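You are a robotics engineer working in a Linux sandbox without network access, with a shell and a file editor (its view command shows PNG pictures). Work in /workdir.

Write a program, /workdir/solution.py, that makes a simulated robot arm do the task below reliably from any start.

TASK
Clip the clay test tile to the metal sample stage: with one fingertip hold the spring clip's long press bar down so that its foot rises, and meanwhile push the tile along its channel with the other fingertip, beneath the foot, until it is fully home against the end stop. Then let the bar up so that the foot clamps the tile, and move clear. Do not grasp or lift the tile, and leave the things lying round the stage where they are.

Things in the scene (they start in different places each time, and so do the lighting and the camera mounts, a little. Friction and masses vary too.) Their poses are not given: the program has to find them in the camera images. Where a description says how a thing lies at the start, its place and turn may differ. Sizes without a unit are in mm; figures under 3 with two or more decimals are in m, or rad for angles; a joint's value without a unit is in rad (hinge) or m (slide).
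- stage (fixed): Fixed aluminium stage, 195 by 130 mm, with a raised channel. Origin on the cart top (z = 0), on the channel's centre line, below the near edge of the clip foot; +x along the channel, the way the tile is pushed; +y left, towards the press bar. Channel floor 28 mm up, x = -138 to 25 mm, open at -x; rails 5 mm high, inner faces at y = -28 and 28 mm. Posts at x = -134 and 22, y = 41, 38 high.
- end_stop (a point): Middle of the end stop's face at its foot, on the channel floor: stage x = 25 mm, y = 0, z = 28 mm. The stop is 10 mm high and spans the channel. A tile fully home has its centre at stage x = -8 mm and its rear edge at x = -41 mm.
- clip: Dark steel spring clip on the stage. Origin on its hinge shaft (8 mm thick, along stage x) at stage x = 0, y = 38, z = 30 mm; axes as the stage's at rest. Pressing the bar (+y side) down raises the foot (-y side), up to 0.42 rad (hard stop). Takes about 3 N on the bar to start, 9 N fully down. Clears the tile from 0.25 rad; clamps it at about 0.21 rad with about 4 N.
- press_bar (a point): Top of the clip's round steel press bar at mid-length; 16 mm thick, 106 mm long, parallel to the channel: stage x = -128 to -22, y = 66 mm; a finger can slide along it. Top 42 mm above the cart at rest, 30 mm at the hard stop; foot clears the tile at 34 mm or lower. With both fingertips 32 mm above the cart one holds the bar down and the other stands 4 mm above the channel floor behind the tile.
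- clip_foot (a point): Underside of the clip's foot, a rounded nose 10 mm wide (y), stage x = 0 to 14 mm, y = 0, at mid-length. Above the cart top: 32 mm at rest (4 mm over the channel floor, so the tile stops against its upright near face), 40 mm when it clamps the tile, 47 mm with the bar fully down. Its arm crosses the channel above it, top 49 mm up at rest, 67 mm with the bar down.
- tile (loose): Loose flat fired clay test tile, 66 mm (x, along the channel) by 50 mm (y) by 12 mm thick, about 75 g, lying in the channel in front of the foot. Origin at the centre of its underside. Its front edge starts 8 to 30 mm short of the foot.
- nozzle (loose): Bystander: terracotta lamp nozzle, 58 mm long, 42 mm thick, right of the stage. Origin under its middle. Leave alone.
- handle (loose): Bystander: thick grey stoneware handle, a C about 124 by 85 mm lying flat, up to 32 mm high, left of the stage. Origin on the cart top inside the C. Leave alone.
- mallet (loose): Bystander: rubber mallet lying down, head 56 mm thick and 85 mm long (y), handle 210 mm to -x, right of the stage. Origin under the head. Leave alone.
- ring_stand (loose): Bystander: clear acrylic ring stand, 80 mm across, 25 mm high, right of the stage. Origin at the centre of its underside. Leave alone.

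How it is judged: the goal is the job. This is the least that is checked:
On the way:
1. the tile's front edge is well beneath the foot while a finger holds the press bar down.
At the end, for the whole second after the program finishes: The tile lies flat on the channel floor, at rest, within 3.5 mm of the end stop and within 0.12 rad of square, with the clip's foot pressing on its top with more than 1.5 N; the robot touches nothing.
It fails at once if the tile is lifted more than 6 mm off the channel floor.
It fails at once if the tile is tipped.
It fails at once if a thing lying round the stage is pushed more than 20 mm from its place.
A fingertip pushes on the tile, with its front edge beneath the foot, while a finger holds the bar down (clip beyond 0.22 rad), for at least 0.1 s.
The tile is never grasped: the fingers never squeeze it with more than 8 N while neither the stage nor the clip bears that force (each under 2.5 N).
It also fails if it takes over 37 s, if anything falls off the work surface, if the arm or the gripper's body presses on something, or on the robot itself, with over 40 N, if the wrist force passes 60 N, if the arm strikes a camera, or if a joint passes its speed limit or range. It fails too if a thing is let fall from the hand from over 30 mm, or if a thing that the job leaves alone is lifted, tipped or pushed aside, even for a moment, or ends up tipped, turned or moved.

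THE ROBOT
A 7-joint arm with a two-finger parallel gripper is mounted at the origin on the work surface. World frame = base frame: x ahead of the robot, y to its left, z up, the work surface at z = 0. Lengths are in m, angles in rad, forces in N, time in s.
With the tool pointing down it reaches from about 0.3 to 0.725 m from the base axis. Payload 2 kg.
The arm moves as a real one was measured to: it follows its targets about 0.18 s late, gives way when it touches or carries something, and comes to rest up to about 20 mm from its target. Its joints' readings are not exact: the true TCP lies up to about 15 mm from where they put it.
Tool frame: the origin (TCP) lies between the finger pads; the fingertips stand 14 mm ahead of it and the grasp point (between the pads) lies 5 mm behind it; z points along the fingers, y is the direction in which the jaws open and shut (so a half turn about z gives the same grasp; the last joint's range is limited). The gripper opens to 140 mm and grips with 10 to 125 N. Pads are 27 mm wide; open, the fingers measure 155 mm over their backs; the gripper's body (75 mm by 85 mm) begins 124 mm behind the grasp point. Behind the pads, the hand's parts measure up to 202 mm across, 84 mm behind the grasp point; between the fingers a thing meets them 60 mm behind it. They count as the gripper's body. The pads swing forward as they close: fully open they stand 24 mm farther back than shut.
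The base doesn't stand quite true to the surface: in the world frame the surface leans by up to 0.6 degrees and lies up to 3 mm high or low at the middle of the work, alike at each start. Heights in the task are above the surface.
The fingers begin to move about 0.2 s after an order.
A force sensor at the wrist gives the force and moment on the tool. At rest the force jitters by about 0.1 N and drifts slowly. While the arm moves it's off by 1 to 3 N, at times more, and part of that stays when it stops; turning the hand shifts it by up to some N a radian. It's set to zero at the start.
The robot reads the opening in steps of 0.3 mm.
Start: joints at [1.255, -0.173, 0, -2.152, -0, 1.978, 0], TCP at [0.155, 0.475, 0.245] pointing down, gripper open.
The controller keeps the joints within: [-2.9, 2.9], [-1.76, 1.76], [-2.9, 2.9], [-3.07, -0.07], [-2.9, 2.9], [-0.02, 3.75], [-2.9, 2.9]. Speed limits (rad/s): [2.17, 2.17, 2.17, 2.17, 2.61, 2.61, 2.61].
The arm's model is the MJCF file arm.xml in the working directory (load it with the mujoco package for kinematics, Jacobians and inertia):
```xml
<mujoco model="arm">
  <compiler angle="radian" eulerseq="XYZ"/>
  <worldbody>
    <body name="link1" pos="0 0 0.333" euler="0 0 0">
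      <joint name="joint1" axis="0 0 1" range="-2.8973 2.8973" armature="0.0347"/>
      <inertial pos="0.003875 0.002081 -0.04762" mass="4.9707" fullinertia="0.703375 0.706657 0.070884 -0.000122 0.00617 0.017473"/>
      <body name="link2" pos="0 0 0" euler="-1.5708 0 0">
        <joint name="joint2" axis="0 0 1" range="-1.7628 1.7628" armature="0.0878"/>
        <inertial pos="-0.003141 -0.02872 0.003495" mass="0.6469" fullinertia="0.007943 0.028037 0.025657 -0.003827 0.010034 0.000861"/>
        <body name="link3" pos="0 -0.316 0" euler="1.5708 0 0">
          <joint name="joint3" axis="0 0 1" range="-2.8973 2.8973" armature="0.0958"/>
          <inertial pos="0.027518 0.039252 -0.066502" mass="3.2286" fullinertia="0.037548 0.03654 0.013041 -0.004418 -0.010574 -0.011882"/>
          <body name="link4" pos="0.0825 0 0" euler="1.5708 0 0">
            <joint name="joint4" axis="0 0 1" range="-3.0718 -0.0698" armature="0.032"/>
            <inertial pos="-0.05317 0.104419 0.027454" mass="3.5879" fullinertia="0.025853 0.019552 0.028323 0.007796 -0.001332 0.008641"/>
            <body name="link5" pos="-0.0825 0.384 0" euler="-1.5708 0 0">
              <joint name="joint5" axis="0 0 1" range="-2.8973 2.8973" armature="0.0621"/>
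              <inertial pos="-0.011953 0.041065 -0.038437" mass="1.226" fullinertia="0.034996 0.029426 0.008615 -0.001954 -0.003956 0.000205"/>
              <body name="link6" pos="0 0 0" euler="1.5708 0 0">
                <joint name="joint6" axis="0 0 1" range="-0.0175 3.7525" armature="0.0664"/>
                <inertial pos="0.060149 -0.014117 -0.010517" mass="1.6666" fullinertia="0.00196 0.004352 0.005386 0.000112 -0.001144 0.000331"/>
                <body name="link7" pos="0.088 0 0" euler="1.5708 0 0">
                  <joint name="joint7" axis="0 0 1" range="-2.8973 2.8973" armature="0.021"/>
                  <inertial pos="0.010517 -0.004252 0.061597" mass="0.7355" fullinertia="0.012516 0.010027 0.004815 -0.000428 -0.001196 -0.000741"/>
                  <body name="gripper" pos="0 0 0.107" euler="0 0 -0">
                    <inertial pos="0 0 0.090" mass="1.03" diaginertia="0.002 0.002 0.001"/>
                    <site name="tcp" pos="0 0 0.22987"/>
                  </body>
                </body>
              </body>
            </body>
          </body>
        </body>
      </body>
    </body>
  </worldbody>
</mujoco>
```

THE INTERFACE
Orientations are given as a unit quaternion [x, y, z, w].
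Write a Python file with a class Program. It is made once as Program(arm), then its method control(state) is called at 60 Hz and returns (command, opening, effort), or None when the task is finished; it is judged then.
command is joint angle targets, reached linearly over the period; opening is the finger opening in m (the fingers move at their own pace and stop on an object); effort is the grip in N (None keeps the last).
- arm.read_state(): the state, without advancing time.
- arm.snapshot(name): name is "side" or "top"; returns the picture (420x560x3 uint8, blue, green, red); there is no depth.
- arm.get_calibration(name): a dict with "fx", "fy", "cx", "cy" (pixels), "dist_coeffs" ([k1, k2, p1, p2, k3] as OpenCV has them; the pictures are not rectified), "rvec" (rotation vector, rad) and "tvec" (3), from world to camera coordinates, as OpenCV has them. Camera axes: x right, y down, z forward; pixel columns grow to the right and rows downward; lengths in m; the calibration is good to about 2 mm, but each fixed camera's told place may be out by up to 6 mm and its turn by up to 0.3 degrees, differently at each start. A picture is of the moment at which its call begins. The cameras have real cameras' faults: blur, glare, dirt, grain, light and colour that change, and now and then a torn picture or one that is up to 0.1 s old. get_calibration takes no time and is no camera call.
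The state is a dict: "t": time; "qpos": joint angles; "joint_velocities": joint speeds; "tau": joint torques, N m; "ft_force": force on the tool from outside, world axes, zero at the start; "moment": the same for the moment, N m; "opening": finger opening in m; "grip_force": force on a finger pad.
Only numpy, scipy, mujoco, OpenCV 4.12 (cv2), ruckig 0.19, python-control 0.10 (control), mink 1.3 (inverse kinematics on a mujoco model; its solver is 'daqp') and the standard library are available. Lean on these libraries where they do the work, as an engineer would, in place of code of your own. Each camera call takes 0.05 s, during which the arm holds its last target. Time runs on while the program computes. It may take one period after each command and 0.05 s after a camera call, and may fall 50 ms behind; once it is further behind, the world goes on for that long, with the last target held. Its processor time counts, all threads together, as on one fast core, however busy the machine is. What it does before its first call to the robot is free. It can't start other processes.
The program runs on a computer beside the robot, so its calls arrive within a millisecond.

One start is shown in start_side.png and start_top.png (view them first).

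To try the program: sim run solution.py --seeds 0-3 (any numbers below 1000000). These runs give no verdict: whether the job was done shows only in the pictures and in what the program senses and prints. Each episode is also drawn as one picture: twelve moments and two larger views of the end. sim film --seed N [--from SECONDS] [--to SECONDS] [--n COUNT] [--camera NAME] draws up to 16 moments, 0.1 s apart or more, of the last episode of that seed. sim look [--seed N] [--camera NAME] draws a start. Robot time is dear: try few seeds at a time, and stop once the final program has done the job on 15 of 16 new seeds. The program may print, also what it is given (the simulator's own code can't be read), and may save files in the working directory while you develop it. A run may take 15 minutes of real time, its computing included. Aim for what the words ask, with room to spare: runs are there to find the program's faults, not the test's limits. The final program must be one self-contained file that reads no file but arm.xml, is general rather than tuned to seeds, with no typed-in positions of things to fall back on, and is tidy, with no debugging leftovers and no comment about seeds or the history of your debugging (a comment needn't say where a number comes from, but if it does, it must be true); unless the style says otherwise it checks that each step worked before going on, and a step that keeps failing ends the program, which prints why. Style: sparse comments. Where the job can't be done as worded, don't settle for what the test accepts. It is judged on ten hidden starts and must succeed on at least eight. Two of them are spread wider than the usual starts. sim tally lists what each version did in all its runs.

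View /workdir/start_side.png

View /workdir/start_top.png

```bash
cd /workdir; ls -la; sim --help; nproc; python -V
```

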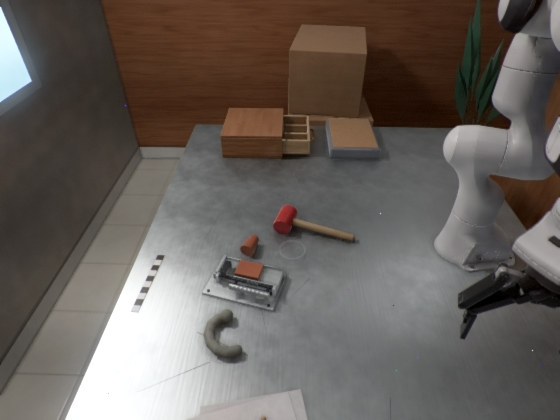

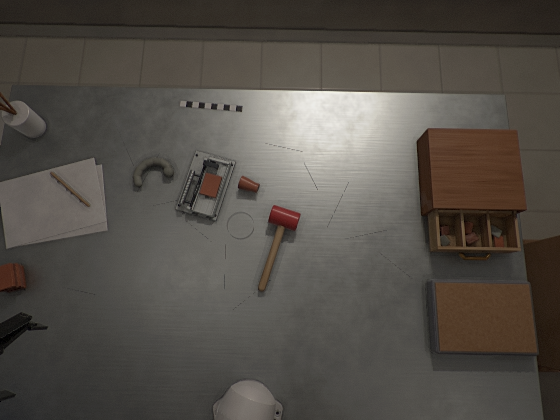

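```text
total 536
drwxr-xr-x  3 agent agent   4096 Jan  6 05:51 .
drwxr-xr-x 23 root  root    4096 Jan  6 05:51 ..
-rw-r--r--  1 agent agent   2537 Jan  1  1970 arm.xml
drwxr-xr-x  2 agent agent   4096 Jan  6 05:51 pics
-rw-r--r--  1 agent agent 255806 Jan  1  1970 start_side.png
-rw-r--r--  1 agent agent 272561 Jan  1  1970 start_top.png
usage: sim [-h] {run,look,film,tally} ...

positional arguments:
  {run,look,film,tally}

options:
  -h, --help            show this help message and exit
4
Python 3.13.15
```

```bash
cd /workdir; ls pics; for c in run look film tally; do sim $c --help; done
python -c "
import cv2,numpy as np
a=cv2.imread('start_top.png')[140:235,160:255];b=cv2.imread('start_side.png')[235:330,195:290]
cv2.imwrite('/tmp/z.png',np.hstack([cv2.resize(i,None,fx=8,fy=8,interpolation=cv2.INTER_CUBIC) for i in (a,b)]))"; python -c "import matplotlib; print(matplotlib.__version__)"; pip list 2>/dev/null
```

View /tmp/z.png

```text
usage: sim run [-h] [--seeds SEEDS] [--film] program

positional arguments:
  program

options:
  -h, --help     show this help message and exit
  --seeds SEEDS
  --film
usage: sim look [-h] [--seed SEED] [--camera CAMERA]

options:
  -h, --help       show this help message and exit
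  --seed SEED
  --camera CAMERA
usage: sim film [-h] [--seed SEED] [--from START] [--to STOP] [--n N]
                [--camera CAMERA]

options:
  -h, --help       show this help message and exit
  --seed SEED
  --from START
  --to STOP
  --n N
  --camera CAMERA
usage: sim tally [-h] [program]

positional arguments:
  program

options:
  -h, --help  show this help message and exit
3.11.2
```

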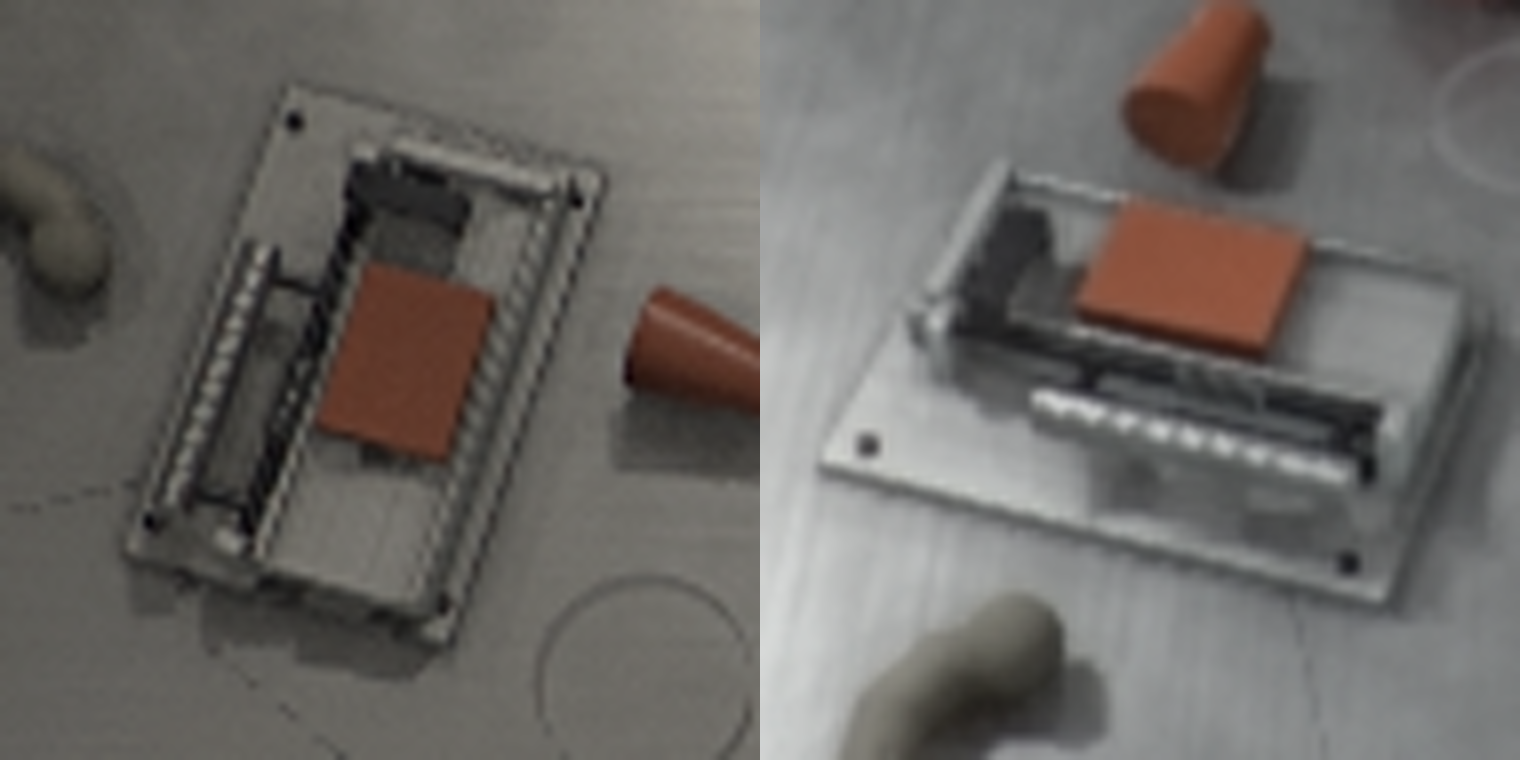

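```bash
cd /workdir; mkdir -p data dev; cat > dev/capture.py <<'E'
import pickle, time, numpy as np
class Program:
    def __init__(s, arm):
        d={'state':arm.read_state()}
        for n in ('top','side'):
            d[n]=[arm.snapshot(n) for _ in range(3)]
            d[n+'_cal']=arm.get_calibration(n)
        name='data/cap_%d.pkl'%(time.time_ns()//1000000)
        pickle.dump(d,open(name,'wb'))
        print(name,d['top_cal'],d['side_cal'],d['state'])
    def control(s,st): return None
E
time sim run dev/capture.py --seeds 0-7; ls data pics
```

```text
seed 0: ran (1.6 s)
  peaks (forces smoothed over 0.04 s; joint_speed as a share of its limit): {'wrist_N': 0.03, 'joint_speed': 0.0}
  printed:
    data/cap_1799214751441.pkl {'fx': 403.77166666666665, 'fy': 403.77166666666665, 'cx': 279.5, 'cy': 209.5, 'dist_coeffs': array([-0.,  0.,  0.,  0.,  0.]), 'rvec': array([ 2.07092403, -2.12356054,  0.23598911]), 'tvec': array([-0.06831777,  0.52425351,  1.0797731 ])} {'fx': 380.52, 'fy': 380.03, 'cx': 282.44875, 'cy': 209.47375, 'dist_coeffs': array([-5.412e-02,  6.110e-02, -9.800e-04, -9.000e-05, -2.060e-02]), 'rvec': array([ 0.06815897, -2.83282443,  1.34315837]), 'tvec': array([0.51968095, 0.11222349, 1.10438402])} {'t': 0.0, 'qpos': array([ 1.25497961e+00, -1.69859839e-01,  3.88064791e-05, -2.15253821e+00,
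           -9.95072109e-08,  1.97837826e+00,  3.82494906e-05]), 'joint_velocities': array([-0.00163994, -0.00060454, -0.00126229,  0.00051236,  0.00101614,
            0.00241353,  0.00031167]), 'tau': array([ -0.03377429, -26.4619835 ,  -0.11811027,  24.25489616,
             0.65337193,   2.62937636,   0.07289774]), 'ft_force': array([0., 0., 0.]), 'moment': array([-0.00186936, -0.00120917, -0.00281181]), 'grip_force': 0.0, 'opening': 0.14012}
seed 1: ran (1.6 s)
  peaks (forces smoothed over 0.04 s; joint_speed as a share of its limit): {'wrist_N': 0.03, 'joint_speed': 0.0}
  printed:
    data/cap_1799214752141.pkl {'fx': 403.77166666666665, 'fy': 403.77166666666665, 'cx': 279.5, 'cy': 209.5, 'dist_coeffs': array([-0.,  0.,  0.,  0.,  0.]), 'rvec': array([ 2.04793549, -2.13243526,  0.23713183]), 'tvec': array([-0.04541156,  0.52087176,  1.1005609 ])} {'fx': 380.52, 'fy': 380.03, 'cx': 282.44875, 'cy': 209.47375, 'dist_coeffs': array([-5.412e-02,  6.110e-02, -9.800e-04, -9.000e-05, -2.060e-02]), 'rvec': array([ 1.53758478e-03, -2.82390076e+00,  1.32516167e+00]), 'tvec': array([0.52053313, 0.08229807, 1.12697682])} {'t': 0.0, 'qpos': array([ 1.25500417e+00, -1.69837333e-01,  4.55989079e-06, -2.15256265e+00,
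            6.83747662e-06,  1.97844321e+00, -1.02887453e-05]), 'joint_velocities': array([-1.40398027e-03, -5.29878549e-06,  1.81620574e-03,  1.90826351e-03,
            1.21868192e-03,  1.18873441e-03,  7.73954146e-04]), 'tau': array([-2.56278748e-02, -2.64013665e+01, -8.89694388e-02,  2.43270540e+01,
            7.07368840e-01,  2.65265756e+00,  7.19486368e-02]), 'ft_force': array([0., 0., 0.]), 'moment': array([ 0.00277472, -0.00634844,  0.00187825]), 'grip_force': 0.0, 'opening': 0.14012}
seed 2: ran (1.6 s)
  peaks (forces smoothed over 0.04 s; joint_speed as a share of its limit): {'wrist_N': 0.03, 'joint_speed': 0.0}
  printed:
    data/cap_1799214752031.pkl {'fx': 403.77166666666665, 'fy': 403.77166666666665, 'cx': 279.5, 'cy': 209.5, 'dist_coeffs': array([-0.,  0.,  0.,  0.,  0.]), 'rvec': array([ 1.99712611, -2.20009606,  0.25445099]), 'tvec': array([-0.02790237,  0.53089263,  1.1038491 ])} {'fx': 380.52, 'fy': 380.03, 'cx': 282.44875, 'cy': 209.47375, 'dist_coeffs': array([-5.412e-02,  6.110e-02, -9.800e-04, -9.000e-05, -2.060e-02]), 'rvec': array([ 0.0715355 , -2.82617401,  1.31880229]), 'tvec': array([0.53448204, 0.11254686, 1.13445717])} {'t': 0.0, 'qpos': array([ 1.25503722e+00, -1.69836493e-01,  2.03538073e-05, -2.15254050e+00,
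           -1.98796926e-05,  1.97846291e+00,  6.07686787e-06]), 'joint_velocities': array([ 0.00097949,  0.0006385 ,  0.00104103, -0.00066398,  0.00101949,
            0.00036541,  0.00027517]), 'tau': array([-3.48678440e-02, -2.64570060e+01, -1.79566427e-01,  2.42542350e+01,
            6.69978623e-01,  2.63349035e+00,  7.33080355e-03]), 'ft_force': array([0., 0., 0.]), 'moment': array([ 0.0006988 ,  0.00364571, -0.00198559]), 'grip_force': 0.0, 'opening': 0.14012}
seed 3: ran (1.6 s)
  peaks (forces smoothed over 0.04 s; joint_speed as a share of its limit): {'wrist_N': 0.03, 'joint_speed': 0.0}
  printed:
    data/cap_1799214752159.pkl {'fx': 403.77166666666665, 'fy': 403.77166666666665, 'cx': 279.5, 'cy': 209.5, 'dist_coeffs': array([-0.,  0.,  0.,  0.,  0.]), 'rvec': array([ 2.20495818, -2.01372989,  0.20761461]), 'tvec': array([-0.1005962 ,  0.49806876,  1.11982081])} {'fx': 380.52, 'fy': 380.03, 'cx': 282.44875, 'cy': 209.47375, 'dist_coeffs': array([-5.412e-02,  6.110e-02, -9.800e-04, -9.000e-05, -2.060e-02]), 'rvec': array([ 0.05695863, -2.80684691,  1.38018735]), 'tvec': array([0.50488916, 0.1245185 , 1.11901447])} {'t': 0.0, 'qpos': array([ 1.25501341e+00, -1.69840911e-01, -4.17334161e-06, -2.15254329e+00,
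            3.98882745e-05,  1.97843027e+00,  1.38203140e-05]), 'joint_velocities': array([ 1.37229856e-04,  9.56955109e-04, -2.44386740e-04, -2.88292203e-04,
            2.37747350e-04, -1.01784356e-03,  6.47509705e-05]), 'tau': array([  0.02667427, -26.43112045,  -0.14791893,  24.19887628,
             0.66840269,   2.66867402,   0.08459968]), 'ft_force': array([0., 0., 0.]), 'moment': array([-0.0018467 , -0.00256725, -0.00392576]), 'grip_force': 0.0, 'opening': 0.14012}
seed 4: ran (1.6 s)
  peaks (forces smoothed over 0.04 s; joint_speed as a share of its limit): {'wrist_N': 0.03, 'joint_speed': 0.0}
  printed:
    data/cap_1799214758886.pkl {'fx': 403.77166666666665, 'fy': 403.77166666666665, 'cx': 279.5, 'cy': 209.5, 'dist_coeffs': array([-0.,  0.,  0.,  0.,  0.]), 'rvec': array([ 2.17371491, -2.00257955,  0.23828739]), 'tvec': array([-0.10506429,  0.51409872,  1.10444658])} {'fx': 380.52, 'fy': 380.03, 'cx': 282.44875, 'cy': 209.47375, 'dist_coeffs': array([-5.412e-02,  6.110e-02, -9.800e-04, -9.000e-05, -2.060e-02]), 'rvec': array([ 0.01240932,  2.84353513, -1.31894432]), 'tvec': array([0.50162712, 0.10296053, 1.1315987 ])} {'t': 0.0, 'qpos': array([ 1.25500996e+00, -1.69836300e-01,  1.34193962e-05, -2.15252360e+00,
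            1.19600066e-05,  1.97842860e+00, -3.94692510e-05]), 'joint_velocities': array([-4.92891642e-04, -6.52818852e-04, -6.66734291e-04,  8.92912468e-04,
            8.56601744e-04, -3.59284309e-04,  6.05673221e-05]), 'tau': array([-1.31143597e-02, -2.65060637e+01, -1.70070369e-01,  2.42653514e+01,
            6.40827238e-01,  2.71329148e+00, -7.35367139e-03]), 'ft_force': array([0., 0., 0.]), 'moment': array([ 0.00729178, -0.00523726,  0.00783054]), 'grip_force': 0.0, 'opening': 0.14012}
seed 5: ran (1.6 s)
  peaks (forces smoothed over 0.04 s; joint_speed as a share of its limit): {'wrist_N': 0.03, 'joint_speed': 0.0}
  printed:
    data/cap_1799214759671.pkl {'fx': 403.77166666666665, 'fy': 403.77166666666665, 'cx': 279.5, 'cy': 209.5, 'dist_coeffs': array([-0.,  0.,  0.,  0.,  0.]), 'rvec': array([ 1.99304129, -2.2067788 ,  0.24105683]), 'tvec': array([-0.02510956,  0.51870903,  1.09421452])} {'fx': 380.52, 'fy': 380.03, 'cx': 282.44875, 'cy': 209.47375, 'dist_coeffs': array([-5.412e-02,  6.110e-02, -9.800e-04, -9.000e-05, -2.060e-02]), 'rvec': array([ 0.01281841, -2.80662505,  1.34155525]), 'tvec': array([0.51558192, 0.10623427, 1.12125432])} {'t': 0.0, 'qpos': array([ 1.25501526e+00, -1.69862338e-01,  7.03410724e-06, -2.15258074e+00,
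            1.66249546e-05,  1.97839774e+00, -4.69069469e-05]), 'joint_velocities': array([-0.0008178 , -0.0013666 ,  0.00056472,  0.00048721,  0.00094899,
           -0.00207115, -0.00087496]), 'tau': array([ 1.21688638e-02, -2.65207866e+01, -1.14513874e-01,  2.41709746e+01,
            6.29888746e-01,  2.61843621e+00,  9.76346422e-02]), 'ft_force': array([0., 0., 0.]), 'moment': array([-0.00061624,  0.00164948,  0.00264413]), 'grip_force': 0.0, 'opening': 0.14012}
seed 6: ran (1.6 s)
  peaks (forces smoothed over 0.04 s; joint_speed as a share of its limit): {'wrist_N': 0.03, 'joint_speed': 0.0}
  printed:
    data/cap_1799214759856.pkl {'fx': 403.77166666666665, 'fy': 403.77166666666665, 'cx': 279.5, 'cy': 209.5, 'dist_coeffs': array([-0.,  0.,  0.,  0.,  0.]), 'rvec': array([ 2.13312577, -2.08203542,  0.22377028]), 'tvec': array([-0.09545753,  0.52510678,  1.0982556 ])} {'fx': 380.52, 'fy': 380.03, 'cx': 282.44875, 'cy': 209.47375, 'dist_coeffs': array([-5.412e-02,  6.110e-02, -9.800e-04, -9.000e-05, -2.060e-02]), 'rvec': array([-0.04305085,  2.82679509, -1.36122466]), 'tvec': array([0.50337119, 0.13021925, 1.11969885])} {'t': 0.0, 'qpos': array([ 1.25497741e+00, -1.69866372e-01,  6.14713133e-06, -2.15255382e+00,
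           -2.80406625e-05,  1.97845867e+00, -4.41867665e-06]), 'joint_velocities': array([ 8.00097721e-05, -7.79136237e-04, -4.40869732e-04,  1.01226440e-03,
            5.66161939e-04, -4.57866517e-04,  2.13375096e-04]), 'tau': array([  0.03829185, -26.40450759,  -0.11552334,  24.26577029,
             0.60310361,   2.66456185,   0.02962699]), 'ft_force': array([0., 0., 0.]), 'moment': array([0.00320797, 0.00116742, 0.00148788]), 'grip_force': 0.0, 'opening': 0.14012}
seed 7: ran (1.6 s)
  peaks (forces smoothed over 0.04 s; joint_speed as a share of its limit): {'wrist_N': 0.03, 'joint_speed': 0.0}
  printed:
    data/cap_1799214759390.pkl {'fx': 403.77166666666665, 'fy': 403.77166666666665, 'cx': 279.5, 'cy': 209.5, 'dist_coeffs': array([-0.,  0.,  0.,  0.,  0.]), 'rvec': array([ 2.19215878, -1.97747059,  0.24397471]), 'tvec': array([-0.10992203,  0.5087321 ,  1.08428066])} {'fx': 380.52, 'fy': 380.03, 'cx': 282.44875, 'cy': 209.47375, 'dist_coeffs': array([-5.412e-02,  6.110e-02, -9.800e-04, -9.000e-05, -2.060e-02]), 'rvec': array([ 1.91387970e-03, -2.83386981e+00,  1.29000437e+00]), 'tvec': array([0.50841521, 0.07176892, 1.11613218])} {'t': 0.0, 'qpos': array([ 1.25498641e+00, -1.69835462e-01,  9.14829542e-07, -2.15259017e+00,
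            1.21579669e-05,  1.97840569e+00, -5.70947528e-06]), 'joint_velocities': array([ 4.66802372e-05,  2.05359247e-04,  1.39819877e-03, -4.12386985e-04,
            8.32348871e-04,  5.95203736e-04, -5.43678298e-04]), 'tau': array([  0.0906059 , -26.49903825,  -0.21633886,  24.321865  ,
             0.63637033,   2.56420684,   0.07735296]), 'ft_force': array([0., 0., 0.]), 'moment': array([-0.00391589,  0.00262241,  0.00710428]), 'grip_force': 0.0, 'opening': 0.14012}
8 run
data:
cap_1799214751441.pkl
cap_1799214752031.pkl
cap_1799214752141.pkl
cap_1799214752159.pkl
cap_1799214758886.pkl
cap_1799214759390.pkl
cap_1799214759671.pkl
cap_1799214759856.pkl

pics:

real	0m15.756s
user	0m0.040s
sys	0m0.004s
```

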